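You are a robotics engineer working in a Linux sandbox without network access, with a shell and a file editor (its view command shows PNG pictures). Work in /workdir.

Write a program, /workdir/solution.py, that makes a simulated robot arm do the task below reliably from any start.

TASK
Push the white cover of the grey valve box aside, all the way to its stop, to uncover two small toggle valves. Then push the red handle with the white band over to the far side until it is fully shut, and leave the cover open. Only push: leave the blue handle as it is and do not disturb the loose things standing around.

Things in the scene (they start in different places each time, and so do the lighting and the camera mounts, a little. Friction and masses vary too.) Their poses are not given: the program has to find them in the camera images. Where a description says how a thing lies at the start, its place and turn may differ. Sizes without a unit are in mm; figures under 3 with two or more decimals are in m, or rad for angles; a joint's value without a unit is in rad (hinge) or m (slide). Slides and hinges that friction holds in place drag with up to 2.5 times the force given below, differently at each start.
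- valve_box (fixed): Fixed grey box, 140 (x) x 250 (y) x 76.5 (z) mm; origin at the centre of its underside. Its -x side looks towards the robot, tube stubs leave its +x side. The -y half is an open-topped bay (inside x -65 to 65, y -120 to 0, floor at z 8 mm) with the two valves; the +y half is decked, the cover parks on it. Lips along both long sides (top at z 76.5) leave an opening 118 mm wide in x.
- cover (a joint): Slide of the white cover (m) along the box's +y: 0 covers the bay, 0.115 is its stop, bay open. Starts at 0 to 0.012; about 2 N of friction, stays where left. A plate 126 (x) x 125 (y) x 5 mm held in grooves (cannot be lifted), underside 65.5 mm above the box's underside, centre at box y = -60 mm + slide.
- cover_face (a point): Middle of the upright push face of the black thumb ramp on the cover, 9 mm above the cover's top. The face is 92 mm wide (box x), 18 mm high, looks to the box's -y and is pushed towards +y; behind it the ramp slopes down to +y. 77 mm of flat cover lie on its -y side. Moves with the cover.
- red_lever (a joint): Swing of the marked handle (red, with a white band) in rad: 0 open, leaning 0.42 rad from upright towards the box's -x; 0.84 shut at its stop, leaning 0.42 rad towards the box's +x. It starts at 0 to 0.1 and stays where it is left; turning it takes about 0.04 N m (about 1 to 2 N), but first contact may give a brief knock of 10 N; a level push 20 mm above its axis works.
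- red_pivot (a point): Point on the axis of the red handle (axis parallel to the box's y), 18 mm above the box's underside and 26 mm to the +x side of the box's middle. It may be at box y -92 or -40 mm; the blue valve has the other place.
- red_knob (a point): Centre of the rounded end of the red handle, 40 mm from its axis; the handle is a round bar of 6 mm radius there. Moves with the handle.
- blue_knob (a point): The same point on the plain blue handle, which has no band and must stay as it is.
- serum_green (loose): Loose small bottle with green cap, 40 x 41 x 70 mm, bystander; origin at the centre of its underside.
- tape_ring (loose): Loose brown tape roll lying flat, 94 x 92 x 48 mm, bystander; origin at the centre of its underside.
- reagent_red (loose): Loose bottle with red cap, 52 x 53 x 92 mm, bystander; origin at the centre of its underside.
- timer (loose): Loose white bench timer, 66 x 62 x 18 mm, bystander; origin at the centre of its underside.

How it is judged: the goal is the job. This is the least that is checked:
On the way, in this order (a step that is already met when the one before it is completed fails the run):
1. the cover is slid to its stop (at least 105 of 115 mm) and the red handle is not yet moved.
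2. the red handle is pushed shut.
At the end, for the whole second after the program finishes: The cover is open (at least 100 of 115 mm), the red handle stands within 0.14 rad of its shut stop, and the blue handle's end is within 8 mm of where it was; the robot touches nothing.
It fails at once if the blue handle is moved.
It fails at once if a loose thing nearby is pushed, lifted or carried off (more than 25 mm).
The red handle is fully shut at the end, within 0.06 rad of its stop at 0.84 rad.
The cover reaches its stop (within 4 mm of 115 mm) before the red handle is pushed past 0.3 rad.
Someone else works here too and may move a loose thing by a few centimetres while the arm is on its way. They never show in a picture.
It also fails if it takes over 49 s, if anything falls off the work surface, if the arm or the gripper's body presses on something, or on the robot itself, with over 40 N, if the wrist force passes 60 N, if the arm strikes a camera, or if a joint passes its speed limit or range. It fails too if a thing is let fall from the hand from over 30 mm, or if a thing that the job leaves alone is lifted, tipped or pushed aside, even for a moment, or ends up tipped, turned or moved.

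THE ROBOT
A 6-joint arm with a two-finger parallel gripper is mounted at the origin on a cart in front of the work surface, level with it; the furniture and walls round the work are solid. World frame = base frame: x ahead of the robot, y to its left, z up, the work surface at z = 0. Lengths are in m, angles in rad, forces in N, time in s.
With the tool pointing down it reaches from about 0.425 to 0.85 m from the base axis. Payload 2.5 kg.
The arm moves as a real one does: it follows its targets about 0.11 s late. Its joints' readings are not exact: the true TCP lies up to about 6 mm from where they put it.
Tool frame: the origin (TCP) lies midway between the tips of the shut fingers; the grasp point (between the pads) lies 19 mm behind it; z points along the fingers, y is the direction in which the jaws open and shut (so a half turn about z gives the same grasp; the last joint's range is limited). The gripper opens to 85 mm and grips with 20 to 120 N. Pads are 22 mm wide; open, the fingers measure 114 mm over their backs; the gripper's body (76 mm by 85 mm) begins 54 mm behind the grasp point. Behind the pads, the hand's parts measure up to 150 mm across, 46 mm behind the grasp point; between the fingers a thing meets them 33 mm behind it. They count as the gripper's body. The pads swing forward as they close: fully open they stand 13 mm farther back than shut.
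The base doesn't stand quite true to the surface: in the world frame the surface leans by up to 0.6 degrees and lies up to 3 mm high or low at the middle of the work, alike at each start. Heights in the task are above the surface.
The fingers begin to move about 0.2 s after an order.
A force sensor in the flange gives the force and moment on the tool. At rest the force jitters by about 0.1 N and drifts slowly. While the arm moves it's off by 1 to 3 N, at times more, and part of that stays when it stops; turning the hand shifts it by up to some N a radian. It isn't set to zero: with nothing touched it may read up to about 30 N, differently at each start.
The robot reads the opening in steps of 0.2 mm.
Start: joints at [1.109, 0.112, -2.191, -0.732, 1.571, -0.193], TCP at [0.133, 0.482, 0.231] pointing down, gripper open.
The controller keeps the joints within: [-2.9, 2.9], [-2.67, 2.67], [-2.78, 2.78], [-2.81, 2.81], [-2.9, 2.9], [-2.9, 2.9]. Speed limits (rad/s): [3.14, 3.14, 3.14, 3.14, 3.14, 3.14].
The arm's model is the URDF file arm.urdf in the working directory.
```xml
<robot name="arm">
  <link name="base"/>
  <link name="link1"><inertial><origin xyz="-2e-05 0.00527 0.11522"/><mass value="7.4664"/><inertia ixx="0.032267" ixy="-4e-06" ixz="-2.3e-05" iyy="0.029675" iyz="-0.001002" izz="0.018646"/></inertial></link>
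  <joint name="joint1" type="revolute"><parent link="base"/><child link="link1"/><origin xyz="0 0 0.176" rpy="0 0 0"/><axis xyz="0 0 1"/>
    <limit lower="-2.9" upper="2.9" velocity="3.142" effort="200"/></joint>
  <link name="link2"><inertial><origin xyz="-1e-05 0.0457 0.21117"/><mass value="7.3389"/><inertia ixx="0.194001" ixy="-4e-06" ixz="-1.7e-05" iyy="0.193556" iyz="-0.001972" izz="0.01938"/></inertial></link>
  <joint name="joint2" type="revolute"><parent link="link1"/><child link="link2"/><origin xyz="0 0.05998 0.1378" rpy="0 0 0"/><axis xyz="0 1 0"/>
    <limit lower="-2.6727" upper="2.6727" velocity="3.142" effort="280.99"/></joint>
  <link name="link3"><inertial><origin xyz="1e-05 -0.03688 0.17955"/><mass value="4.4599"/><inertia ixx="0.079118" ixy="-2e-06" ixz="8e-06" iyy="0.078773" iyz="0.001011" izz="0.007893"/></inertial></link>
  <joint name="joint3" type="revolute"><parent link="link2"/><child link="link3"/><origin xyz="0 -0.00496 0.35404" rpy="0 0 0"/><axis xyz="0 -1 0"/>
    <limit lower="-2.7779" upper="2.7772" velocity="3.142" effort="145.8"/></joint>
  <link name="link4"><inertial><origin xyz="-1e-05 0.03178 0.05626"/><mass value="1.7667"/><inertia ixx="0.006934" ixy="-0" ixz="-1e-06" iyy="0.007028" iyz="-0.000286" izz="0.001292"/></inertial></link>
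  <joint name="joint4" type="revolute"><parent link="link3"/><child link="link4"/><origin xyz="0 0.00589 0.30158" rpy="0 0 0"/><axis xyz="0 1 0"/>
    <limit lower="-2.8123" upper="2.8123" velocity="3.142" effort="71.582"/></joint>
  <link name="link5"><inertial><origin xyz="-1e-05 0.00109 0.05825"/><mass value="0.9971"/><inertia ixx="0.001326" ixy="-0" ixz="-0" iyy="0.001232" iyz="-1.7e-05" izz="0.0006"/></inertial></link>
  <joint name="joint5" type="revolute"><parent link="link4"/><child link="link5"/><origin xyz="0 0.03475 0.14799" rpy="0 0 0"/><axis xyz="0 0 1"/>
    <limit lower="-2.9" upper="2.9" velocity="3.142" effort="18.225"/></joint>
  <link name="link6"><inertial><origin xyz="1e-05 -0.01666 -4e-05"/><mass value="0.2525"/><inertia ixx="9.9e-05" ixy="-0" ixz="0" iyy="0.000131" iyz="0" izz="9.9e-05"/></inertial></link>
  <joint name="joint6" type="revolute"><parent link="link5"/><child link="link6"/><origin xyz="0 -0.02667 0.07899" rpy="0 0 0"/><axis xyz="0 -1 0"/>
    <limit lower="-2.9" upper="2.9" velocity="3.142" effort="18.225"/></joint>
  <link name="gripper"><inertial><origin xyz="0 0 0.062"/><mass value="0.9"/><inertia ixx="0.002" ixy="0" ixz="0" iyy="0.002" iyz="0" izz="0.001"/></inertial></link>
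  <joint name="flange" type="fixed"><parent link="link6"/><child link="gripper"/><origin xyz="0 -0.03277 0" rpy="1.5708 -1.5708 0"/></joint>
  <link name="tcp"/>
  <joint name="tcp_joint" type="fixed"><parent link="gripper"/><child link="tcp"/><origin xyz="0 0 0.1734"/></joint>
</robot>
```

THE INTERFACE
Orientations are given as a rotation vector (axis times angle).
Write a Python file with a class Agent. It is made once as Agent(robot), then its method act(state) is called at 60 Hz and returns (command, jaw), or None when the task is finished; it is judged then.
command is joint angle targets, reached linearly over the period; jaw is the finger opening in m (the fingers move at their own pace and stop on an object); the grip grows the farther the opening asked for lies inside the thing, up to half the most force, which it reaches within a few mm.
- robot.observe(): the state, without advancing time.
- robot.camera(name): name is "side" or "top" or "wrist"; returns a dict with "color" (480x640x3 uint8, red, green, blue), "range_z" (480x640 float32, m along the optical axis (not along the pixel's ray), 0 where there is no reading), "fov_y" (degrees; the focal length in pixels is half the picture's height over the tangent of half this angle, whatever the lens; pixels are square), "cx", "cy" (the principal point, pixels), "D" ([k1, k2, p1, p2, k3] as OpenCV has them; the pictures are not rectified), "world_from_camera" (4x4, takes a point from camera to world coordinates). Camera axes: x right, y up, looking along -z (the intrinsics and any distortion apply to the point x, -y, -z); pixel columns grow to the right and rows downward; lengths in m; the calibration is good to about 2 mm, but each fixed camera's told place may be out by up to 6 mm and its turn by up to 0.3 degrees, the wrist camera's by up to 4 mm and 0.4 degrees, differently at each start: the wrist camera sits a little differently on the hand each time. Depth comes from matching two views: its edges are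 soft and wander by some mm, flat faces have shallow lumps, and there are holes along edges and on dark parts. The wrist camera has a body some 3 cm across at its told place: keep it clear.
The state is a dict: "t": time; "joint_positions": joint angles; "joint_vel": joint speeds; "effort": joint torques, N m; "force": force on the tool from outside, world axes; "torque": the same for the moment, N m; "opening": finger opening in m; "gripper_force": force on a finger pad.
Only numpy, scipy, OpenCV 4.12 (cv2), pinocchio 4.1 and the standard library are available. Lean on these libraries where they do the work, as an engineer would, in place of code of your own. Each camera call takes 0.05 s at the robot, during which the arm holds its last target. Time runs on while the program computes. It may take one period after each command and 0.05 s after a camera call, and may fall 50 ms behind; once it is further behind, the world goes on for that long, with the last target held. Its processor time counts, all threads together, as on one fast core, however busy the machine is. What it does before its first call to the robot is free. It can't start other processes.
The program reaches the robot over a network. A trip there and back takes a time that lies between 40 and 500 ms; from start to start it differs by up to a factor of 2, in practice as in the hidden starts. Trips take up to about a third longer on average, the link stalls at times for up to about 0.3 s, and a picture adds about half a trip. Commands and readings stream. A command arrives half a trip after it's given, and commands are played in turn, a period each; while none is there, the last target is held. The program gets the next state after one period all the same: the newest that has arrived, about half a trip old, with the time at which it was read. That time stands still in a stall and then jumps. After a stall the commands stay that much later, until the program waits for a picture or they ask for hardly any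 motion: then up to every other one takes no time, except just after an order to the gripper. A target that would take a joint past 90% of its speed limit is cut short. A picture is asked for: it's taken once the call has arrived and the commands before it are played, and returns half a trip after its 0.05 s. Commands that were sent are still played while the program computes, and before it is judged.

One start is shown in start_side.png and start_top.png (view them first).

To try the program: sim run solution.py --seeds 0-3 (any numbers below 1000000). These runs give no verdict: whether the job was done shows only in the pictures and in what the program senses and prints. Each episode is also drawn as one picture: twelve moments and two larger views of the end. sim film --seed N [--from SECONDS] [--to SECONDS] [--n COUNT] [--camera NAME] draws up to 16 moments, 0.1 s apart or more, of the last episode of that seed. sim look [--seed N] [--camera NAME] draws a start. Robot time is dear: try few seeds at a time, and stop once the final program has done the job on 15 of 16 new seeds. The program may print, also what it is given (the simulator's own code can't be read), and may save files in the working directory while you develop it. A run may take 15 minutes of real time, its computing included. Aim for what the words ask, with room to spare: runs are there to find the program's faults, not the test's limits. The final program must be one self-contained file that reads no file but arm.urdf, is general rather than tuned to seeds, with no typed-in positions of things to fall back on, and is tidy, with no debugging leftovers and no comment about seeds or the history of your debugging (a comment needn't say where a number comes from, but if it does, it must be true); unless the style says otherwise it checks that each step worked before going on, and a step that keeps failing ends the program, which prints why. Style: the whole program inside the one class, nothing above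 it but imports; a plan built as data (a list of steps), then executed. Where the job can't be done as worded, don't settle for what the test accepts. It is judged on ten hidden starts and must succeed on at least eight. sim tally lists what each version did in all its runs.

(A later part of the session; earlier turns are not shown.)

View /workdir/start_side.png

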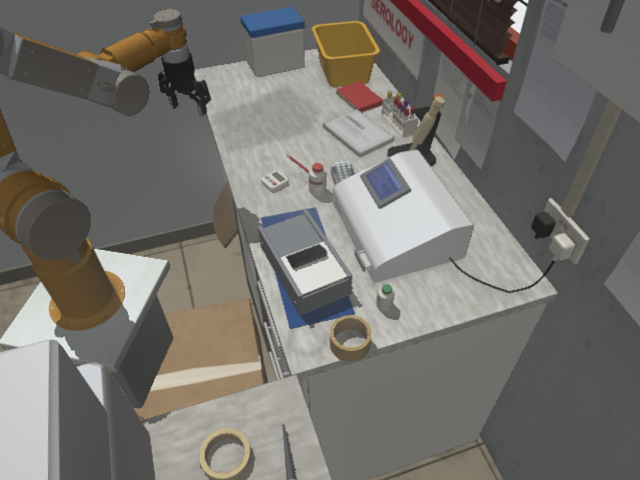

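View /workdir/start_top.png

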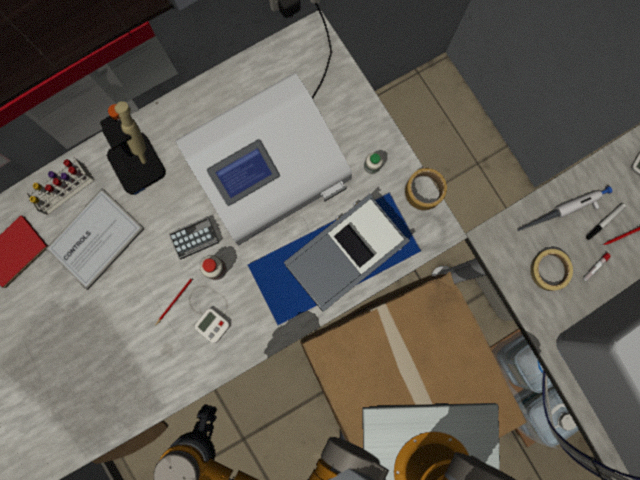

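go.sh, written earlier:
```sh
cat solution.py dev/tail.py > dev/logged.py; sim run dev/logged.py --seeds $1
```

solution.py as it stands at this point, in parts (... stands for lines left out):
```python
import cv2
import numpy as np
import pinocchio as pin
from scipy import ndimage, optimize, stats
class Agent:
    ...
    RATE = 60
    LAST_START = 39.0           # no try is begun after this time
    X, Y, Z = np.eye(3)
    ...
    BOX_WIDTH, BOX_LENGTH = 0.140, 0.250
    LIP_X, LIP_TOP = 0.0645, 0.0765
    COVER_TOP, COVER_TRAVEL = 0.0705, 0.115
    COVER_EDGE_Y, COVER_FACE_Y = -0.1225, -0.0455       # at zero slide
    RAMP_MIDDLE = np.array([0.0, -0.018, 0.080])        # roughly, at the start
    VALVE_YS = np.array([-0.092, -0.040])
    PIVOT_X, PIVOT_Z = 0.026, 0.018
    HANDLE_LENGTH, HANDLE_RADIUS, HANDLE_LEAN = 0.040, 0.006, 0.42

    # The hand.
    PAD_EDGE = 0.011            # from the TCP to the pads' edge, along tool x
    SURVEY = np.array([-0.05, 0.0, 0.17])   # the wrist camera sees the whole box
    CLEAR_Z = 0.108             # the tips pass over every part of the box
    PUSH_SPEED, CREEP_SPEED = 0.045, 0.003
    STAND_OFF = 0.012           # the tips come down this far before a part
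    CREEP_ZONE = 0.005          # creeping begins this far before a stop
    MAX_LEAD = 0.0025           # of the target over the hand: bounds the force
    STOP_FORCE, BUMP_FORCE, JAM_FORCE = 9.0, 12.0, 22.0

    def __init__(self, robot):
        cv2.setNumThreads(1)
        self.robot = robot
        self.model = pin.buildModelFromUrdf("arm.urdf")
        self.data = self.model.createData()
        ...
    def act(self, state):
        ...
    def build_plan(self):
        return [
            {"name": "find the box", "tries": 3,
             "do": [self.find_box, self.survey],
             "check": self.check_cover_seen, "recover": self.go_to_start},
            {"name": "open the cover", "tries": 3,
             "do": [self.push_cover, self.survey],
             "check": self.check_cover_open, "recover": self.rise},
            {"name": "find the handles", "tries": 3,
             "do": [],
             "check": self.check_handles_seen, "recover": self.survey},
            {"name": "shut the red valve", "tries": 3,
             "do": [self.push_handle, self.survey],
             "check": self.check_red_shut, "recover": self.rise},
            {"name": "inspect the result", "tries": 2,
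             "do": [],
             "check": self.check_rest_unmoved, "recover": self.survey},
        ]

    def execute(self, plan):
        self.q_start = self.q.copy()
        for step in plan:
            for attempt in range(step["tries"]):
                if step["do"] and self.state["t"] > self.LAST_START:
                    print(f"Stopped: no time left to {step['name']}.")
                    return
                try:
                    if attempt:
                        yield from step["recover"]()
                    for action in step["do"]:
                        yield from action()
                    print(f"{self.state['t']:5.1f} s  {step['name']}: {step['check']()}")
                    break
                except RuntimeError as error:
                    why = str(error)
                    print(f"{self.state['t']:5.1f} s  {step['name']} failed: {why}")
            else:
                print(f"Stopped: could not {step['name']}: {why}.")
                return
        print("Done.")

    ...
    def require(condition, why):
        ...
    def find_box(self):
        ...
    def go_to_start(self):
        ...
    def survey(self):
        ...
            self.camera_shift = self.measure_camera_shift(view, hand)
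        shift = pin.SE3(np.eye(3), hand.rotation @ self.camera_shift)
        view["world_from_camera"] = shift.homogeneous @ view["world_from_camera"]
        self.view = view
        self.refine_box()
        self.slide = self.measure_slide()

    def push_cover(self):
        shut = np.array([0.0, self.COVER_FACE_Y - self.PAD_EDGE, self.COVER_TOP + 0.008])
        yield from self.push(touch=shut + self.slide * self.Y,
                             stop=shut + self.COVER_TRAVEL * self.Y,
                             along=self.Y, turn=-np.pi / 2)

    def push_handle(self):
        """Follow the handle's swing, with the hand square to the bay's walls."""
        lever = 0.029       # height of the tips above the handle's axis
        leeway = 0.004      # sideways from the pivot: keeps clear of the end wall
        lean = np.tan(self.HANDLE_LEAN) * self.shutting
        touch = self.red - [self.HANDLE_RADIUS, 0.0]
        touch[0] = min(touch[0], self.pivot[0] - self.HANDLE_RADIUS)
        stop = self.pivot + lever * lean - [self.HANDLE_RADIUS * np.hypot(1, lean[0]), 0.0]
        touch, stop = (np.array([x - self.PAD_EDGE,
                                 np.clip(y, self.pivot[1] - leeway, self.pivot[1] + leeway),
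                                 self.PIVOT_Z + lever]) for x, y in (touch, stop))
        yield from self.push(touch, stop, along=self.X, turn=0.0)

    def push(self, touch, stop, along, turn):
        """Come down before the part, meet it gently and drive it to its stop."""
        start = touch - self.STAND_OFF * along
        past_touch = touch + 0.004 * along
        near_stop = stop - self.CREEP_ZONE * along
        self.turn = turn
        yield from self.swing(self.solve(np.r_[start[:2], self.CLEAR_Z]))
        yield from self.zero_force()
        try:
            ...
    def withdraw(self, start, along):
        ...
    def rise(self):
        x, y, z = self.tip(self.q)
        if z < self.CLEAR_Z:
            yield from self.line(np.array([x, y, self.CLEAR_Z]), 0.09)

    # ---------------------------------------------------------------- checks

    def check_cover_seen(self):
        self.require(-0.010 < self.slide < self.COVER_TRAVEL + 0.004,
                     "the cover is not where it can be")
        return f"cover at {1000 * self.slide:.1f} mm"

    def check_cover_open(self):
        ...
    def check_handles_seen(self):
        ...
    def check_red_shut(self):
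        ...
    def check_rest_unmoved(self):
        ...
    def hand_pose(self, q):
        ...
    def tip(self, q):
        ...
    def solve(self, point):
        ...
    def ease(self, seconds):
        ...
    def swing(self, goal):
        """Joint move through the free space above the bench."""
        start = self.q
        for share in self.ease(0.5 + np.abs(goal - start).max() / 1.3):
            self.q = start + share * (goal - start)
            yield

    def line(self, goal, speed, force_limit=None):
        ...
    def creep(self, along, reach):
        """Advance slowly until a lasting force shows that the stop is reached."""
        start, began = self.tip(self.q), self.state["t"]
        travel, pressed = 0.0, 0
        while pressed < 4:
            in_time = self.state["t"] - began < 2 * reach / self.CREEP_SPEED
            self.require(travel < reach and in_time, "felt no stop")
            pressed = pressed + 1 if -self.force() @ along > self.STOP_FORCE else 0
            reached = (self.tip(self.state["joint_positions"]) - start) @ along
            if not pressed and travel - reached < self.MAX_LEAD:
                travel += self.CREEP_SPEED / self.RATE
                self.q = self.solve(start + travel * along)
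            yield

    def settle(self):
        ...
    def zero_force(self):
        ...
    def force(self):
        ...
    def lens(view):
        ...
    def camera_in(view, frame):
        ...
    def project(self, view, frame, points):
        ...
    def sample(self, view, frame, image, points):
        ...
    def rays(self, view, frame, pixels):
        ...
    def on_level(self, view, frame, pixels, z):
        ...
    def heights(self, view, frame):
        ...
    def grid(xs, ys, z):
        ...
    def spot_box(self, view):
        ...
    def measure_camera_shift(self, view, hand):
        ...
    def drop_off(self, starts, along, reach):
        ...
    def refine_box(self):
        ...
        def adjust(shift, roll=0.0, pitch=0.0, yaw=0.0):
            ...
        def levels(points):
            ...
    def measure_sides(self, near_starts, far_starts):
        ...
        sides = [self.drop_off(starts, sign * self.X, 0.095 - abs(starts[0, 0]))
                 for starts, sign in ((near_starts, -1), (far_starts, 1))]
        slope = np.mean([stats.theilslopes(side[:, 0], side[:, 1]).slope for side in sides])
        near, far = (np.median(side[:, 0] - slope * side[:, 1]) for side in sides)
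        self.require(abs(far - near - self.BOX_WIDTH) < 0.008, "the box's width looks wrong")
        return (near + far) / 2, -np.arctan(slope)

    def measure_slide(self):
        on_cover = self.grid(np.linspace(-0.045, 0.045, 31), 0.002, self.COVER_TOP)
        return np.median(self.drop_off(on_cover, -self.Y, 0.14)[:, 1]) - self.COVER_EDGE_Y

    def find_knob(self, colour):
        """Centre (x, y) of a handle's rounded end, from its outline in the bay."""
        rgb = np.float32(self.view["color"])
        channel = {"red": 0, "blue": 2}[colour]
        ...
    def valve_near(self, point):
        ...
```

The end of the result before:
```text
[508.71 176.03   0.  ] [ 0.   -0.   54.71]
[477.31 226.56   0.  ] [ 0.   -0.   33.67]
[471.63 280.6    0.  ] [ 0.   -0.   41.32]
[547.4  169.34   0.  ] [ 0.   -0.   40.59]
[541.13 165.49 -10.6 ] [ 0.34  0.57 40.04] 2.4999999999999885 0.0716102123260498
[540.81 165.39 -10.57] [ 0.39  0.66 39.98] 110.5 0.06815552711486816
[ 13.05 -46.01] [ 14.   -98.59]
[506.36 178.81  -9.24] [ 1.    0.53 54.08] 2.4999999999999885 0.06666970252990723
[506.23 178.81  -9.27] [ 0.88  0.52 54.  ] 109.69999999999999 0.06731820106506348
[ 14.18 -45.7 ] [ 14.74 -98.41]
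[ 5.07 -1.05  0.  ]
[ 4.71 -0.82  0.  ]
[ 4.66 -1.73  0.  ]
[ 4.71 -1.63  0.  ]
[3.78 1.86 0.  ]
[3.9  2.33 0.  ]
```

```bash
cd /workdir; sed -i 's/CREEP_ZONE = 0.005/CREEP_ZONE = 0.007/' solution.py; bash dev/go.sh 0-2
```

```text
seed 0: ran (26.55 s, 0.12 s of it while the program computed)
  peaks (forces smoothed over 0.04 s; joint_speed as a share of its limit): {'wrist_N': 17.78, 'joint_speed': 0.56}
  printed:
      1.5 s  find the box: cover at 0.5 mm
       stop vs predicted 0.7 mm [-1.8 -9.7 -4.4]
     14.7 s  open the cover: cover at 115.7 mm
     14.7 s  find the handles: red valve at y -40 mm, turned 25 degrees
       stop vs predicted 0.4 mm [-10.2   5.4   5.3]
     25.1 s  shut the red valve: red handle at 0.832 rad
     25.1 s  inspect the result: cover at 115.5 mm, blue handle 0.1 mm from where it was
    Done.
       shift [ 4.50222107 -1.90771832  0.        ] box [ 0.4689  0.2317 -0.0031] [ 0.8  0.8 33.6] red [14.21067842  7.44498429]
       peaks {3: 2.5, 4: 7.3, 5: 7.3, 6: 10.8, 7: 11.7, 8: 2.0, 9: 7.2, 10: 7.8, 11: 1.8, 12: 9.7, 13: 7.2, 14: 12.6, 15: 17.8, 16: 2.6, 17: 2.8}
seed 1: ran (26.62 s, 0.17 s of it while the program computed)
  peaks (forces smoothed over 0.04 s; joint_speed as a share of its limit): {'wrist_N': 16.36, 'joint_speed': 0.56}
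  printed:
      1.4 s  find the box: cover at 2.7 mm
       stop vs predicted 1.9 mm [-2.4 -9.7 -1.6]
     14.9 s  open the cover: cover at 115.3 mm
     14.9 s  find the handles: red valve at y -40 mm, turned 24 degrees
       stop vs predicted 1.0 mm [-10.3   5.8   7.2]
     25.1 s  shut the red valve: red handle at 0.814 rad
     25.1 s  inspect the result: cover at 115.3 mm, blue handle 0.1 mm from where it was
    Done.
       shift [3.69803235 2.46139518 0.        ] box [ 0.4769  0.27   -0.0012] [ 0.6  0.8 41.3] red [13.51234905  7.45443675]
       peaks {3: 1.6, 4: 1.5, 5: 7.4, 6: 9.9, 7: 10.9, 8: 1.7, 9: 5.5, 10: 5.8, 11: 2.3, 12: 20.4, 13: 11.1, 14: 14.0, 15: 15.5, 16: 2.6, 17: 3.2}
seed 2: ran (48.27 s, 0.2 s of it while the program computed)
  peaks (forces smoothed over 0.04 s; joint_speed as a share of its limit): {'wrist_N': 19.54, 'joint_speed': 0.56}
  printed:
      1.7 s  find the box: cover at 2.1 mm
     23.6 s  open the cover failed: felt no stop
       stop vs predicted 2.1 mm [ 6.6 -9.7 -9.6]
     36.4 s  open the cover: cover at 115.5 mm
     36.4 s  find the handles: red valve at y -40 mm, turned 25 degrees
       stop vs predicted 0.8 mm [-10.6   7.9   7.3]
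     46.8 s  shut the red valve: red handle at 0.836 rad
     46.8 s  inspect the result: cover at 115.3 mm, blue handle 0.3 mm from where it was
    Done.
       shift [ 4.90451374 -0.94272343  0.        ] box [ 0.543   0.1672 -0.004 ] [ 0.4  0.7 40. ] red [14.21655286  7.7640122 ]
       peaks {3: 1.9, 4: 1.7, 5: 8.2, 6: 9.0, 7: 8.7, 8: 2.4, 9: 3.5, 10: 1.6, 11: 2.0, 12: 2.0, 13: 14.8, 14: 15.9, 15: 2.7, 16: 2.9, 17: 3.8, 18: 1.9, 19: 16.4, 20: 11.8, 21: 15.0, 22: 19.6, 23: 2.2, 24: 2.4}
seed 0 drawn, picture: /workdir/pics/film_12_0.png
seed 1 drawn, picture: /workdir/pics/film_12_1.png
seed 2 drawn, picture: /workdir/pics/film_12_2.png
3 run
```

```bash
cd /workdir; ls dev/r_*; cat > dev/l.py <<'E'
import sys,pickle,numpy as np
np.set_printoptions(precision=2,suppress=True,linewidth=200,threshold=100000)
L=np.array(pickle.load(open('dev/r_%s.pkl'%sys.argv[1],'rb'))['log'])
print(L[(L[:,1]>=int(sys.argv[2]))&(L[:,1]<=int(sys.argv[3]))][::int(sys.argv[4])])
E
python dev/l.py 1672 4 8 20; python dev/l.py 2700 12 15 6;  python dev/l.py 2317 9 15 12
```

View /workdir/pics/film_12_1.png

```text
dev/r_1672.pkl
dev/r_2317.pkl
dev/r_2700.pkl
[[  4.96   4.    -0.   -66.4   78.5    0.14 -66.51  78.67  -0.26   0.26  -0.36]
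 [  5.28   4.    -0.   -63.88  78.5   -0.24 -66.22  78.37  -0.48   0.42   0.49]
 [  5.62   4.    -0.   -56.11  78.5   -0.35 -60.32  77.85  -0.52   0.15   0.16]
 [  5.96   4.    -0.   -50.76  78.5   -0.   -52.59  78.46  -0.37   0.9   -0.11]
 [  6.28   5.    -0.   -50.11  78.5   -0.01 -50.47  78.51  -0.06   0.24  -0.29]
 [  6.62   5.    -0.   -44.17  78.5    0.   -48.24  78.51  -0.68   0.31  -0.04]
 [  6.96   5.    -0.   -27.98  78.5   -0.27 -38.32  78.69   1.61  -4.38  -3.07]
 [  7.29   5.    -0.    -3.99  78.5   -0.51 -17.89  78.72  -1.3   -4.99  -2.04]
 [  7.62   5.    -0.    21.29  78.5   -0.79   6.77  78.76  -4.07  -5.29   0.22]
 [  7.96   5.    -0.    40.77  78.5   -0.98  30.32  78.77  -5.57  -4.31   1.59]
 [  8.28   5.    -0.    50.18  78.5   -0.99  44.69  78.77  -5.55  -4.63   0.9 ]
 [  8.62   6.    -0.    51.65  78.5   -0.99  49.5   78.76  -6.09  -4.96   0.64]
 [  8.95   6.    -0.    52.65  78.5   -1.    50.24  78.76  -5.18  -5.17   0.5 ]
 [  9.29   6.    -0.    53.65  78.5   -1.    51.26  78.76  -5.77  -5.26   0.53]
 [  9.62   6.    -0.    54.65  78.5   -1.01  52.23  78.76  -6.12  -4.59   1.27]
 [  9.95   6.    -0.    55.45  78.5   -0.99  53.02  78.76  -5.53  -4.38   0.55]
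 [ 10.29   6.    -0.    56.45  78.5   -0.99  54.07  78.76  -5.64  -4.93   0.07]
 [ 10.62   6.    -0.    57.45  78.5   -1.    55.05  78.76  -5.56  -4.94   0.77]
 [ 10.96   6.    -0.    58.45  78.5   -1.01  56.05  78.76  -5.68  -5.62   0.51]
 [ 11.29   6.    -0.    59.45  78.5   -1.02  57.04  78.76  -5.53  -4.8    1.65]
 [ 11.62   6.    -0.    60.45  78.5   -1.    58.03  78.75  -5.52  -4.58   0.72]
 [ 11.96   6.    -0.    61.45  78.5   -1.    59.05  78.75  -5.34  -5.01   1.5 ]
 [ 12.28   6.    -0.    62.45  78.5   -1.    60.03  78.75  -5.26  -5.02   0.97]
 [ 12.62   6.    -0.    63.1   78.5   -1.04  60.59  78.79  -4.34  -6.98  -0.65]
 [ 12.95   6.    -0.    63.1   78.5   -1.04  60.59  78.79  -4.33  -7.68  -0.88]
 [ 13.29   6.    -0.    63.1   78.5   -1.04  60.59  78.79  -4.19  -7.32  -0.69]
 [ 13.62   6.    -0.    63.1   78.5   -1.04  60.59  78.79  -4.23  -7.36  -0.72]
 [ 13.96   6.    -0.    63.1   78.5   -1.04  60.59  78.79  -3.91  -7.18  -0.86]
 [ 14.28   6.    -0.    63.1   78.5   -1.04  60.59  78.79  -4.25  -7.46  -1.  ]
 [ 14.62   6.    -0.    63.1   78.5   -1.04  60.59  78.79  -4.23  -7.19  -0.79]
 [ 14.96   6.    -0.    63.1   78.5   -1.04  60.59  78.79  -4.27  -7.19  -1.03]
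 [ 15.29   6.    -0.    63.1   78.5   -1.04  60.59  78.79  -4.5   -7.4   -0.68]
 [ 15.62   6.    -0.    63.1   78.5   -1.04  60.59  78.79  -4.26  -7.23  -0.72]
 [ 15.96   6.    -0.    63.1   78.5   -1.04  60.59  78.79  -4.06  -7.11  -0.75]
 [ 16.28   6.    -0.    63.1   78.5   -1.04  60.59  78.79  -4.02  -7.26  -1.19]
 [ 16.62   6.    -0.    63.1   78.5   -1.04  60.59  78.79  -4.2   -7.08  -0.93]
 [ 16.96   6.    -0.    63.1   78.5   -1.04  60.59  78.79  -4.29  -7.02  -0.91]
 [ 17.28   6.    -0.    63.1   78.5   -1.04  60.59  78.79  -4.54  -7.34  -0.88]
 [ 17.62   6.    -0.    63.1   78.5   -1.04  60.59  78.79  -4.29  -7.32  -0.94]
 [ 17.96   6.    -0.    63.1   78.5   -1.04  60.59  78.79  -4.37  -7.31  -1.11]
 [ 18.29   6.    -0.    63.1   78.5   -1.04  60.59  78.79  -4.28  -7.34  -0.89]
 [ 18.62   6.    -0.    63.1   78.5   -1.04  60.59  78.79  -4.12  -7.64  -0.82]
 [ 18.95   6.    -0.    63.1   78.5   -1.04  60.59  78.79  -3.92  -7.05  -0.99]
 [ 19.29   6.    -0.    63.1   78.5   -1.04  60.59  78.79  -4.25  -7.18  -0.8 ]
 [ 19.62   6.    -0.    63.1   78.5   -1.04  60.59  78.79  -4.43  -7.07  -1.25]
 [ 19.96   6.    -0.    63.1   78.5   -1.04  60.59  78.79  -3.89  -7.08  -0.85]
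 [ 20.29   6.    -0.    63.1   78.5   -1.04  60.59  78.79  -4.38  -7.16  -0.87]
 [ 20.62   6.    -0.    63.1   78.5   -1.04  60.59  78.79  -4.2   -7.25  -1.07]
 [ 20.95   6.    -0.    63.1   78.5   -1.04  60.59  78.79  -4.12  -7.28  -0.98]
 [ 21.29   6.    -0.    63.1   78.5   -1.04  60.59  78.79  -4.06  -7.22  -1.09]
 [ 21.62   6.    -0.    63.1   78.5   -1.04  60.59  78.79  -3.91  -6.96  -0.92]
 [ 21.96   6.    -0.    63.1   78.5   -1.04  60.59  78.79  -4.1   -7.13  -1.04]
 [ 22.29   6.    -0.    63.1   78.5   -1.04  60.59  78.79  -3.82  -6.93  -0.99]
 [ 22.62   7.    -0.    62.98  78.5   -1.04  60.59  78.79  -4.12  -7.37  -0.98]
 [ 22.96   7.    -0.    53.36  78.5    0.59  59.86  79.74  -0.83   2.14  -0.77]
 [ 23.29   8.    -0.    53.1   94.14  -0.83  54.07  79.11  -0.94   1.09  -0.62]]
[[ 17.82  12.   -16.17 -44.    47.   -16.08 -44.14  47.27   0.12   0.07   0.14]
 [ 17.92  12.   -16.05 -44.    47.   -16.07 -44.1   47.26   0.43  -0.18   0.32]
 [ 18.02  12.   -15.47 -44.    47.   -16.07 -44.08  47.25   0.    -0.02   0.33]
 [ 18.12  12.   -14.27 -44.    47.   -15.7  -44.12  47.23  -0.45  -0.72   0.5 ]
 [ 18.23  12.   -12.48 -44.    47.   -14.52 -44.31  47.59  -1.37  -0.97   0.64]
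 [ 18.32  12.   -10.23 -44.    47.   -13.45 -44.21  47.35  -0.88  -1.08  -0.04]
 [ 18.42  12.    -7.76 -44.    47.   -11.67 -44.13  47.17  -1.    -0.32   0.03]
 [ 18.52  12.    -5.33 -44.    47.    -9.41 -44.1   47.1   -0.44  -0.38   0.23]
 [ 18.62  12.    -3.21 -44.    47.    -6.8  -44.07  47.04  -0.81  -0.94  -0.45]
 [ 18.73  12.    -1.6  -44.    47.    -5.25 -44.24  46.74  -9.19  -0.07   6.61]
 [ 18.82  12.    -0.62 -44.    47.    -2.98 -43.75  47.34 -10.51   3.06  10.95]
 [ 18.93  12.    -0.22 -44.    47.    -1.77 -43.75  46.9   -7.75   1.5    6.69]
 [ 19.02  13.    -0.17 -44.    47.    -0.94 -43.63  46.84  -7.72   1.5    5.98]
 [ 19.12  13.     0.82 -43.41  47.    -0.64 -43.57  46.84  -8.19   1.54   5.76]
 [ 19.23  13.     4.27 -41.37  47.    -0.36 -43.46  46.89  -8.01   1.18   6.56]
 [ 19.32  13.     8.92 -38.63  47.     1.61 -42.65  46.96  -6.12   0.11   4.4 ]
 [ 19.43  13.    12.38 -36.59  47.     5.73 -40.66  47.06  -4.21  -0.77   3.65]
 [ 19.52  13.    13.37 -36.    47.    10.25 -38.26  47.17  -3.92  -1.75   2.22]
 [ 19.62  14.    13.62 -36.    47.    12.94 -36.74  47.23  -2.86  -1.6    2.59]
 [ 19.73  14.    13.92 -36.    47.    13.49 -36.41  47.17  -3.04  -1.32   2.61]
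 [ 19.82  14.    14.22 -36.    47.    13.75 -36.29  47.14  -3.37  -1.83   2.94]
 [ 19.92  14.    14.52 -36.    47.    14.02 -36.18  47.12  -3.24  -1.81   3.29]
 [ 20.02  14.    14.82 -36.    47.    14.37 -36.03  47.08  -3.17  -1.31   3.02]
 [ 20.12  14.    15.12 -36.    47.    14.68 -35.91  47.05  -3.33  -0.88   3.43]
 [ 20.23  14.    15.42 -36.    47.    14.98 -35.8   47.02  -3.28  -0.65   3.91]
 [ 20.32  14.    15.72 -36.    47.    15.26 -35.71  46.99  -3.52  -0.34   3.24]
 [ 20.43  14.    16.02 -36.    47.    15.57 -35.61  46.95  -2.98  -0.08   3.22]
 [ 20.52  14.    16.32 -36.    47.    15.86 -35.53  46.9   -3.37   0.17   4.06]
 [ 20.62  14.    16.62 -36.    47.    16.16 -35.44  46.87  -4.23   0.2    4.03]
 [ 20.73  14.    16.92 -36.    47.    16.45 -35.36  46.83  -4.8    0.91   4.84]
 [ 20.82  14.    17.22 -36.    47.    16.73 -35.29  46.79  -4.69   1.58   4.95]
 [ 20.93  14.    17.52 -36.    47.    16.97 -35.28  46.72  -4.88   2.09   4.53]
 [ 21.02  14.    17.82 -36.    47.    17.18 -35.27  46.67  -4.98   2.33   4.42]
 [ 21.12  14.    18.12 -36.    47.    17.45 -35.21  46.6   -5.05   2.42   4.07]
 [ 21.23  14.    18.42 -36.    47.    17.72 -35.12  46.55  -4.93   2.5    3.76]
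 [ 21.32  14.    18.72 -36.    47.    17.99 -35.02  46.5   -4.72   3.22   4.25]
 [ 21.43  14.    19.02 -36.    47.    18.23 -34.99  46.43  -4.83   3.37   4.36]
 [ 21.52  14.    19.32 -36.    47.    18.5  -34.89  46.38  -4.8    3.84   4.4 ]
 [ 21.62  14.    19.62 -36.    47.    18.75 -34.85  46.31  -5.17   3.66   3.87]
 [ 21.73  14.    19.92 -36.    47.    19.01 -34.75  46.25  -5.59   4.16   4.3 ]
 [ 21.82  14.    20.22 -36.    47.    19.22 -34.74  46.18  -4.29   4.08   4.31]
 [ 21.93  14.    20.52 -36.    47.    19.51 -34.63  46.13  -5.46   4.53   3.77]
 [ 22.02  14.    20.82 -36.    47.    19.72 -34.74  46.07  -5.23   3.61   3.17]
 [ 22.12  14.    21.12 -36.    47.    19.99 -34.65  46.    -5.12   4.26   2.99]
 [ 22.23  14.    21.42 -36.    47.    20.24 -34.56  45.94  -5.1    4.01   3.39]
 [ 22.32  14.    21.72 -36.    47.    20.5  -34.47  45.87  -5.09   4.84   2.92]
 [ 22.42  14.    22.02 -36.    47.    20.71 -34.47  45.8   -5.39   4.82   3.32]
 [ 22.52  14.    22.32 -36.    47.    20.97 -34.37  45.74  -5.64   4.8    3.53]
 [ 22.62  14.    22.62 -36.    47.    21.13 -34.33  45.66  -7.45   5.67   4.77]
 [ 22.73  14.    22.92 -36.    47.    21.26 -34.31  45.59  -8.1    5.7    5.69]
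 [ 22.82  14.    23.02 -36.    47.    21.38 -34.3   45.53  -9.86   5.83   7.07]
 [ 22.92  15.    22.55 -36.    47.    21.47 -34.29  45.49 -10.86   6.34   8.15]
 [ 23.02  15.    19.72 -36.    47.    21.48 -34.29  45.48 -10.83   6.56   8.4 ]
 [ 23.12  15.    15.7  -36.    47.    21.14 -34.15  45.47  -5.95   4.16   6.77]
 [ 23.23  15.    13.28 -36.    47.    18.1  -35.32  45.26   0.5   -2.13  -0.42]]
[[ 12.68   9.    -0.    50.9  108.     0.92  51.32 104.66  -0.21   0.    -0.14]
 [ 12.87   9.    -0.57  50.06 109.02   0.04  51.09 108.24   0.03  -0.28  -0.51]
 [ 13.07   9.    -3.44  45.98 113.97  -0.48  49.47 109.62   1.46   0.06  -0.29]
 [ 13.27   9.    -9.42  38.16 123.45  -3.72  45.01 115.02   0.76   0.63  -0.95]
 [ 13.47   9.   -18.29  27.92 135.88 -10.41  36.37 125.6    2.07   1.23  -0.12]
 [ 13.67   9.   -28.76  17.43 148.65 -19.17  26.37 137.9    4.14   1.7   -0.17]
 [ 13.88   9.   -38.72   8.7  159.32 -30.07  15.62 151.19   4.27   3.56  -0.57]
 [ 14.07   9.   -46.01   2.95 166.37 -39.31   7.65 161.1    4.62   3.83   0.2 ]
 [ 14.27   9.   -49.47   0.38 169.53 -46.12   2.33 167.72   3.54   4.21  -0.63]
 [ 14.47   9.   -50.     0.   170.   -49.23   0.09 170.47   4.6    4.6   -0.27]
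 [ 14.68  10.   -49.85   0.42 170.01 -49.72   0.42 170.28   4.61   4.92  -1.07]
 [ 15.    10.   -42.92  -7.01 160.92 -49.64   0.23 169.88   3.98   5.44  -0.22]
 [ 15.2   10.   -25.33 -28.63 131.62 -39.74 -10.35 157.02   3.7    4.82   0.79]
 [ 15.4   10.   -15.82 -43.05 109.53 -23.75 -31.93 125.54   4.61   4.61  -0.39]
 [ 15.59  10.   -15.26 -44.   108.   -17.41 -43.03 106.82   4.7    4.07  -1.01]
 [ 15.79  10.   -15.26 -44.   108.   -15.59 -43.97 107.6    5.15   5.14  -0.85]
 [ 15.99  11.   -15.26 -44.   107.56 -15.37 -44.02 107.83  -0.4    0.54   0.27]
 [ 16.19  11.   -15.26 -44.   102.59 -14.63 -44.3  108.36   0.17  -0.48   0.24]
 [ 16.39  11.   -15.26 -44.    91.06 -14.16 -44.59 102.46  -0.99  -0.55   0.52]
 [ 16.59  11.   -15.26 -44.    75.48 -15.48 -44.04  91.38  -1.07   0.15   0.04]
 [ 16.79  11.   -15.26 -44.    60.52 -15.18 -44.38  77.85  -0.51  -0.58  -0.64]
 [ 16.99  11.   -15.26 -44.    50.53 -15.76 -44.    61.99  -0.18  -1.02   0.54]
 [ 17.2   11.   -15.26 -44.    47.11 -15.8  -43.85  50.91  -0.45  -0.56  -0.19]
 [ 17.4   11.   -15.26 -44.    47.   -15.36 -43.98  47.28  -1.07  -0.7    0.2 ]
 [ 17.6   12.   -15.26 -44.    47.   -15.12 -44.06  47.27  -0.23  -0.14  -0.4 ]
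 [ 17.79  12.   -14.4  -44.    47.   -15.11 -44.06  47.26  -0.25   0.4   -0.28]
 [ 17.99  12.   -11.22 -44.    47.   -13.48 -44.26  47.6    0.84   0.67   1.09]
 [ 18.19  12.    -6.43 -44.    47.   -10.39 -44.09  47.16  -0.33   0.58   0.02]
 [ 18.4   12.    -1.99 -44.    47.    -5.48 -44.05  47.04   0.68   0.33   0.42]
 [ 18.6   12.     0.4  -44.    47.    -1.87 -43.74  46.89  -4.86   2.92   4.81]
 [ 18.8   13.     0.77 -43.98  47.    -0.02 -43.58  46.66  -4.23   3.27   3.17]
 [ 19.    13.     5.88 -40.72  47.     0.63 -43.34  46.69  -4.96   1.83   4.01]
 [ 19.2   13.    12.87 -36.26  47.     7.48 -40.01  47.04  -2.04   0.75   3.06]
 [ 19.39  14.    13.62 -36.    47.    13.04 -36.58  47.07  -1.34  -0.6    1.25]
 [ 19.6   14.    14.22 -36.    47.    13.55 -36.09  46.88  -0.49  -0.32   1.85]
 [ 19.79  14.    14.82 -36.    47.    14.16 -35.87  46.85  -1.37   0.55   2.21]
 [ 20.    14.    15.42 -36.    47.    14.79 -35.67  46.82  -1.57   1.21   2.2 ]
 [ 20.2   14.    16.02 -36.    47.    15.39 -35.51  46.77  -1.9    1.85   2.19]
 [ 20.39  14.    16.62 -36.    47.    15.95 -35.36  46.72  -2.8    2.42   2.13]
 [ 20.59  14.    17.22 -36.    47.    16.54 -35.21  46.66  -2.51   3.08   1.47]
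 [ 20.8   14.    17.82 -36.    47.    17.08 -35.11  46.58  -2.99   4.38   1.54]
 [ 20.99  14.    18.42 -36.    47.    17.59 -35.05  46.5   -3.76   4.65   1.59]
 [ 21.2   14.    19.02 -36.    47.    18.15 -35.06  46.43  -3.68   4.99   1.74]
 [ 21.39  14.    19.62 -36.    47.    18.68 -35.07  46.4   -3.65   4.54   1.68]
 [ 21.6   14.    20.22 -36.    47.    19.25 -35.06  46.34  -3.12   4.36   0.66]
 [ 21.79  14.    20.82 -36.    47.    19.81 -35.13  46.33  -2.68   4.94   0.43]
 [ 21.99  14.    21.42 -36.    47.    20.25 -35.15  46.24  -4.53   4.5    1.6 ]
 [ 22.15  14.    22.02 -36.    47.    20.43 -35.14  46.11  -6.9    5.43   3.02]
 [ 22.39  14.    22.62 -36.    47.    20.58 -35.13  46.01  -8.94   5.39   4.66]
 [ 22.59  15.    22.71 -36.    47.    20.72 -35.13  45.94 -10.73   5.82   6.46]
 [ 22.79  15.    16.79 -36.    47.    20.93 -35.12  45.82 -13.74   6.39   8.5 ]
 [ 22.99  15.    12.82 -36.    47.    20.03 -34.95  46.01  -2.04   2.7    3.51]]
```

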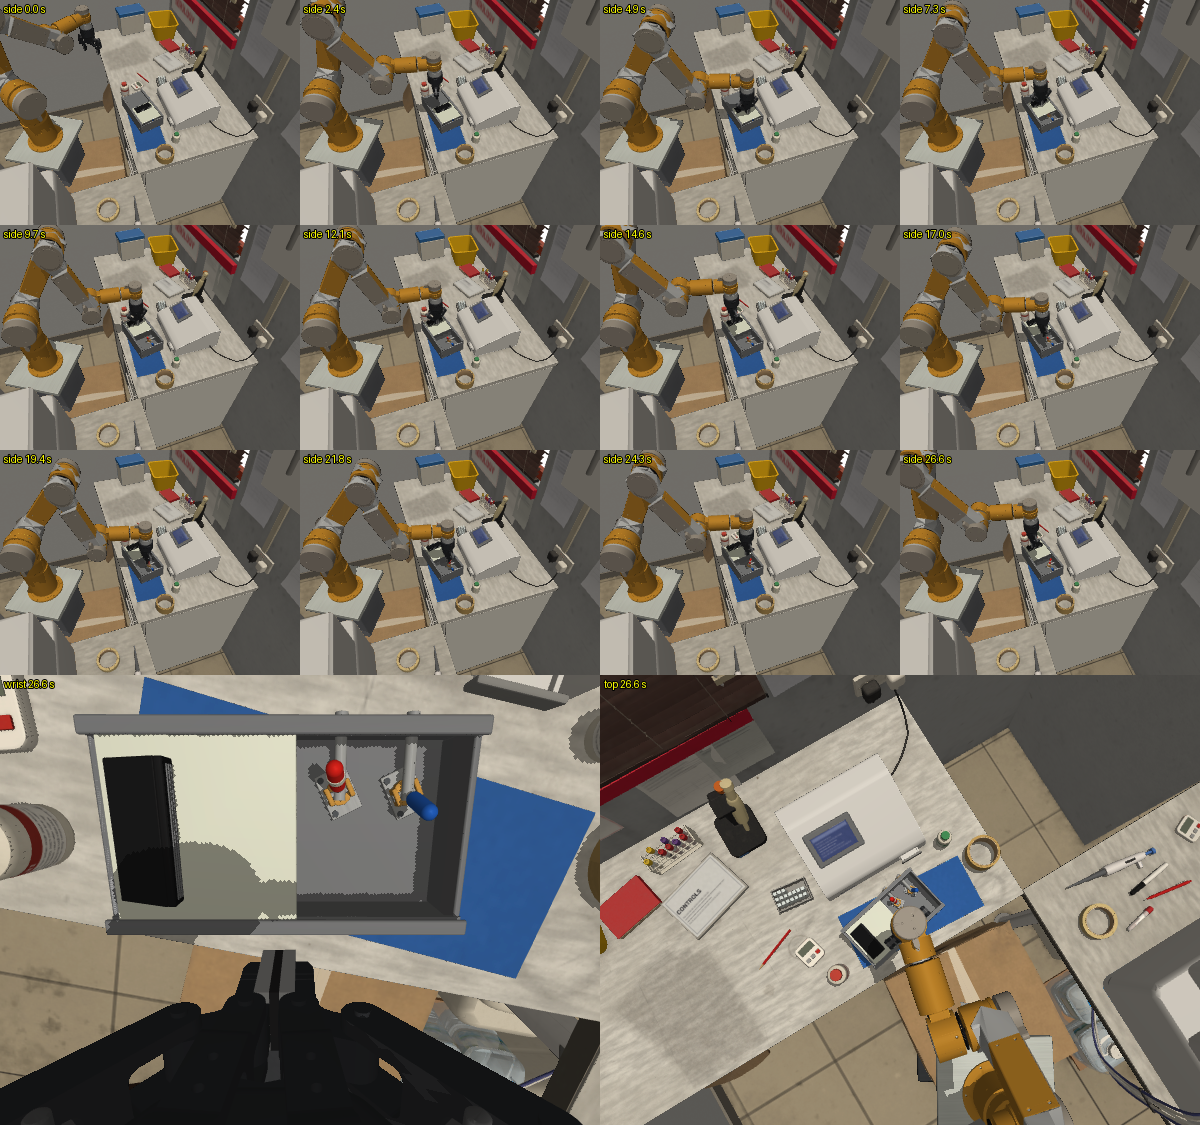

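```bash
cd /workdir; sed -n '1,/s=s.replace(a,b)/p' dev/ed.py > dev/ed2.py; cat >> dev/ed2.py <<'E'
sub('push_cover','''
    def push_cover(self):
        """Go gently until the ramp has surely been met, then on to the stop."""
        def at_slide(slide):
            return np.array([0.0, self.COVER_FACE_Y + slide - self.PAD_EDGE, self.COVER_TOP + 0.008])

        slide = max(self.slide, 0.0)
        met = min(slide + 0.014, self.COVER_TRAVEL - self.CREEP_ZONE)
        yield from self.push(start=at_slide(slide - self.STAND_OFF), gently=[at_slide(met)],
                             stop=at_slide(self.COVER_TRAVEL), along=self.Y, turn=-np.pi / 2)
''')
sub('push_handle','''
    def push_handle(self):
        """Follow the handle's swing, with the hand square to the bay's walls.

        The pads rise with the knob until it is upright, so as not to rub on it.
        """
        low, high = 0.025, 0.030    # heights of the tips above the handle's axis
        leeway = 0.004              # sideways at the start: keeps clear of the end wall
        origin = np.r_[self.pivot, self.PIVOT_Z] - (self.PAD_EDGE + self.HANDLE_RADIUS) * self.X
        ahead, aside = self.red - self.pivot
        touch = origin + [min(ahead, 0.0), np.clip(aside, -leeway, leeway), low]
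        upright = origin + high * self.Z
        along = np.r_[self.shutting, 0.0]
        yield from self.push(start=touch - self.STAND_OFF * self.X, gently=[touch, upright],
                             stop=upright + high * np.tan(self.HANDLE_LEAN) * along,
                             along=along, turn=0.0)
''')
sub('push','''
    def push(self, start, gently, stop, along, turn):
        """Come down at start, pass the gentle points and creep along to the stop."""
        strokes = [(point, self.GENTLE_SPEED) for point in gently]
        strokes.append((stop - self.CREEP_ZONE * along, self.PUSH_SPEED))
        self.turn = turn
        yield from self.swing(self.solve(np.r_[start[:2], self.CLEAR_Z]))
        yield from self.zero_force()
        try:
            yield from self.line(start, 0.05, self.BUMP_FORCE)
            yield from self.zero_force()
            for point, speed in strokes:
                yield from self.line(point, speed, self.JAM_FORCE)
            yield from self.creep(along, 4 * self.CREEP_ZONE)
        except RuntimeError:
            yield from self.withdraw(start)
            raise
        yield from self.withdraw(start)
''')
sub('withdraw','''
    def withdraw(self, start):
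        """Back off level towards start, then leave upwards."""
        here = self.tip(self.q)
        back = np.r_[(start - here)[:2], 0.0]
        yield from self.line(here + back / max(1.0, np.linalg.norm(back) / self.STAND_OFF), 0.035)
        yield from self.rise()
''')
sub('check_cover_seen','''
    def check_box_seen(self):
        self.require(-0.010 < self.slide < self.COVER_TRAVEL + 0.004,
                     "the cover is not where it can be")
        return "box at x {:.3f} m, y {:.3f} m".format(*self.box.translation)
''')
rep("self.check_cover_seen","self.check_box_seen")
rep("PUSH_SPEED, CREEP_SPEED = 0.045, 0.003","PUSH_SPEED, GENTLE_SPEED, CREEP_SPEED = 0.045, 0.017, 0.003")
rep("CREEP_ZONE = 0.007","CREEP_ZONE = 0.004")
rep("MAX_LEAD = 0.0025 ","MAX_LEAD = 0.006  ")
rep("9.0, 12.0, 22.0","10.0, 12.0, 25.0")
rep("< 2 * reach /","< 1.3 * reach /")
rep("    def measure_slide(self):\n",'    def measure_slide(self):\n        """From the cover\'s edge; a narrow gap is hidden and reads as about zero."""\n')
rep('''"check": self.check_cover_open, "recover": self.rise''','''"check": self.check_cover_open, "recover": self.survey''')
rep('''"check": self.check_red_shut, "recover": self.rise''','''"check": self.check_red_shut, "recover": self.survey''')
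rep("        ahead, aside = self.red - self.pivot\n",'        ahead, aside = self.find_knob("red") - self.pivot\n')
rep("        start = self.q\n        for share in self.ease(0.5 + np.abs(goal - start).max() / 1.3):","        start = self.q\n        for share in self.ease(0.5 + np.abs(goal - start).max() / 1.2):")
open('solution.py','w').write(s)
E
python dev/ed2.py; rm dev/r_*; bash dev/go.sh 2-6
```

```text
seed 2: ran (27.24 s, 0.23 s of it while the program computed)
  peaks (forces smoothed over 0.04 s; joint_speed as a share of its limit): {'wrist_N': 13.66, 'joint_speed': 0.52}
  printed:
      1.8 s  find the box: box at x 0.543 m, y 0.167 m
       stop vs predicted 2.4 mm [ -2.  -11.   -3.4]
     15.8 s  open the cover: cover at 115.5 mm
     15.8 s  find the handles: red valve at y -40 mm, turned 25 degrees
       stop vs predicted 0.5 mm [-11.8  -0.7   2.9]
     25.7 s  shut the red valve: red handle at 0.839 rad
     25.7 s  inspect the result: cover at 115.1 mm, blue handle 0.4 mm from where it was
    Done.
       shift [ 4.87347602 -0.82806438  0.        ] box [ 0.543   0.1671 -0.0041] [ 0.4  0.7 40. ] red [14.38321604  7.68605452]
       peaks {3: 1.8, 4: 7.3, 5: 8.3, 6: 11.3, 7: 12.3, 8: 2.0, 9: 2.1, 10: 2.7, 11: 1.5, 12: 1.5, 13: 15.2, 14: 6.6, 15: 11.9, 16: 13.4, 17: 1.7, 18: 4.4}
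seed 3: ran (26.42 s, 0.18 s of it while the program computed)
  peaks (forces smoothed over 0.04 s; joint_speed as a share of its limit): {'wrist_N': 15.71, 'joint_speed': 0.53}
  printed:
      1.7 s  find the box: box at x 0.507 m, y 0.182 m
       stop vs predicted 0.7 mm [  2.4 -11.5  -9. ]
     14.5 s  open the cover: cover at 115.5 mm
     14.5 s  find the handles: red valve at y -40 mm, turned 26 degrees
       stop vs predicted 0.8 mm [-10.6  -2.7   2.6]
     24.9 s  shut the red valve: red handle at 0.814 rad
     24.9 s  inspect the result: cover at 114.9 mm, blue handle 0.5 mm from where it was
    Done.
       shift [ 2.03605419 -0.76463282  0.        ] box [ 0.5071  0.1812 -0.0018] [ 0.9  0.5 54.1] red [13.75329428  6.86862586]
       peaks {3: 1.6, 4: 5.9, 5: 6.8, 6: 14.0, 7: 16.4, 8: 1.5, 9: 2.3, 10: 3.3, 11: 1.8, 12: 5.0, 13: 11.4, 14: 3.6, 15: 11.1, 16: 12.2, 17: 2.1, 18: 1.9}
seed 4: ran (26.7 s, 0.2 s of it while the program computed)
  peaks (forces smoothed over 0.04 s; joint_speed as a share of its limit): {'wrist_N': 15.18, 'joint_speed': 0.53}
  printed:
      1.7 s  find the box: box at x 0.506 m, y 0.185 m
       stop vs predicted 1.9 mm [ -0.2 -10.9  -4.6]
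     15.0 s  open the cover: cover at 115.7 mm
     15.0 s  find the handles: red valve at y -40 mm, turned 24 degrees
       stop vs predicted 1.5 mm [-13.1   3.3   5. ]
     25.2 s  shut the red valve: red handle at 0.815 rad
     25.2 s  inspect the result: cover at 115.3 mm, blue handle 0.5 mm from where it was
    Done.
       shift [-1.00675785  0.04926525  0.        ] box [ 0.5063  0.1849 -0.006 ] [ 0.6  0.7 45.1] red [13.64969558  7.19944193]
       peaks {3: 2.3, 4: 6.5, 5: 7.8, 6: 11.8, 7: 13.0, 8: 1.4, 9: 4.4, 10: 4.9, 11: 2.5, 12: 1.5, 13: 6.8, 14: 6.0, 15: 14.0, 16: 15.4, 17: 1.9, 18: 2.6}
seed 5: ran (27.67 s, 0.28 s of it while the program computed)
  peaks (forces smoothed over 0.04 s; joint_speed as a share of its limit): {'wrist_N': 11.37, 'joint_speed': 0.53}
  printed:
      1.6 s  find the box: box at x 0.443 m, y 0.336 m
       stop vs predicted 1.5 mm [ -3.3 -10.6  -0.7]
     15.4 s  open the cover: cover at 115.7 mm
     15.4 s  find the handles: red valve at y -92 mm, turned 30 degrees
       stop vs predicted 2.7 mm [-10.3  -3.6   2.7]
     26.1 s  shut the red valve: red handle at 0.837 rad
     26.1 s  inspect the result: cover at 115.9 mm, blue handle 0.2 mm from where it was
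    Done.
       shift [-1.99757334 -1.82883842  0.        ] box [ 0.4433  0.3362 -0.0041] [ 0.6  0.5 47.3] red [14.15322074  7.88224441]
       peaks {3: 2.5, 4: 8.5, 5: 8.3, 6: 10.7, 7: 11.6, 8: 3.0, 9: 3.2, 10: 3.7, 11: 2.2, 12: 1.2, 13: 8.7, 14: 6.0, 15: 11.2, 16: 12.7, 17: 2.4, 18: 2.8}
seed 6: ran (28.23 s, 0.2 s of it while the program computed)
  peaks (forces smoothed over 0.04 s; joint_speed as a share of its limit): {'wrist_N': 12.62, 'joint_speed': 0.53}
  printed:
      1.8 s  find the box: box at x 0.486 m, y 0.205 m
       stop vs predicted 1.6 mm [  2.1 -10.7  -5.6]
     15.5 s  open the cover: cover at 115.3 mm
     15.5 s  find the handles: red valve at y -92 mm, turned 31 degrees
       stop vs predicted 2.9 mm [-10.7  -2.9   2.2]
     26.7 s  shut the red valve: red handle at 0.829 rad
     26.7 s  inspect the result: cover at 115.1 mm, blue handle 0.3 mm from where it was
    Done.
       shift [ 2.59067991 -1.05703562  0.        ] box [4.863e-01 2.051e-01 1.000e-04] [ 0.7  0.8 37.1] red [14.18396778  7.3025822 ]
       peaks {3: 2.1, 4: 4.6, 5: 4.4, 6: 11.7, 7: 12.8, 8: 2.6, 9: 5.4, 10: 5.5, 11: 2.2, 12: 2.4, 13: 10.7, 14: 4.5, 15: 11.3, 16: 12.9, 17: 2.1, 18: 4.8}
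seed 2 drawn, picture: /workdir/pics/film_17_2.png
seed 3 drawn, picture: /workdir/pics/film_17_3.png
seed 4 drawn, picture: /workdir/pics/film_17_4.png
seed 5 drawn, picture: /workdir/pics/film_17_5.png
seed 6 drawn, picture: /workdir/pics/film_17_6.png
5 run
```

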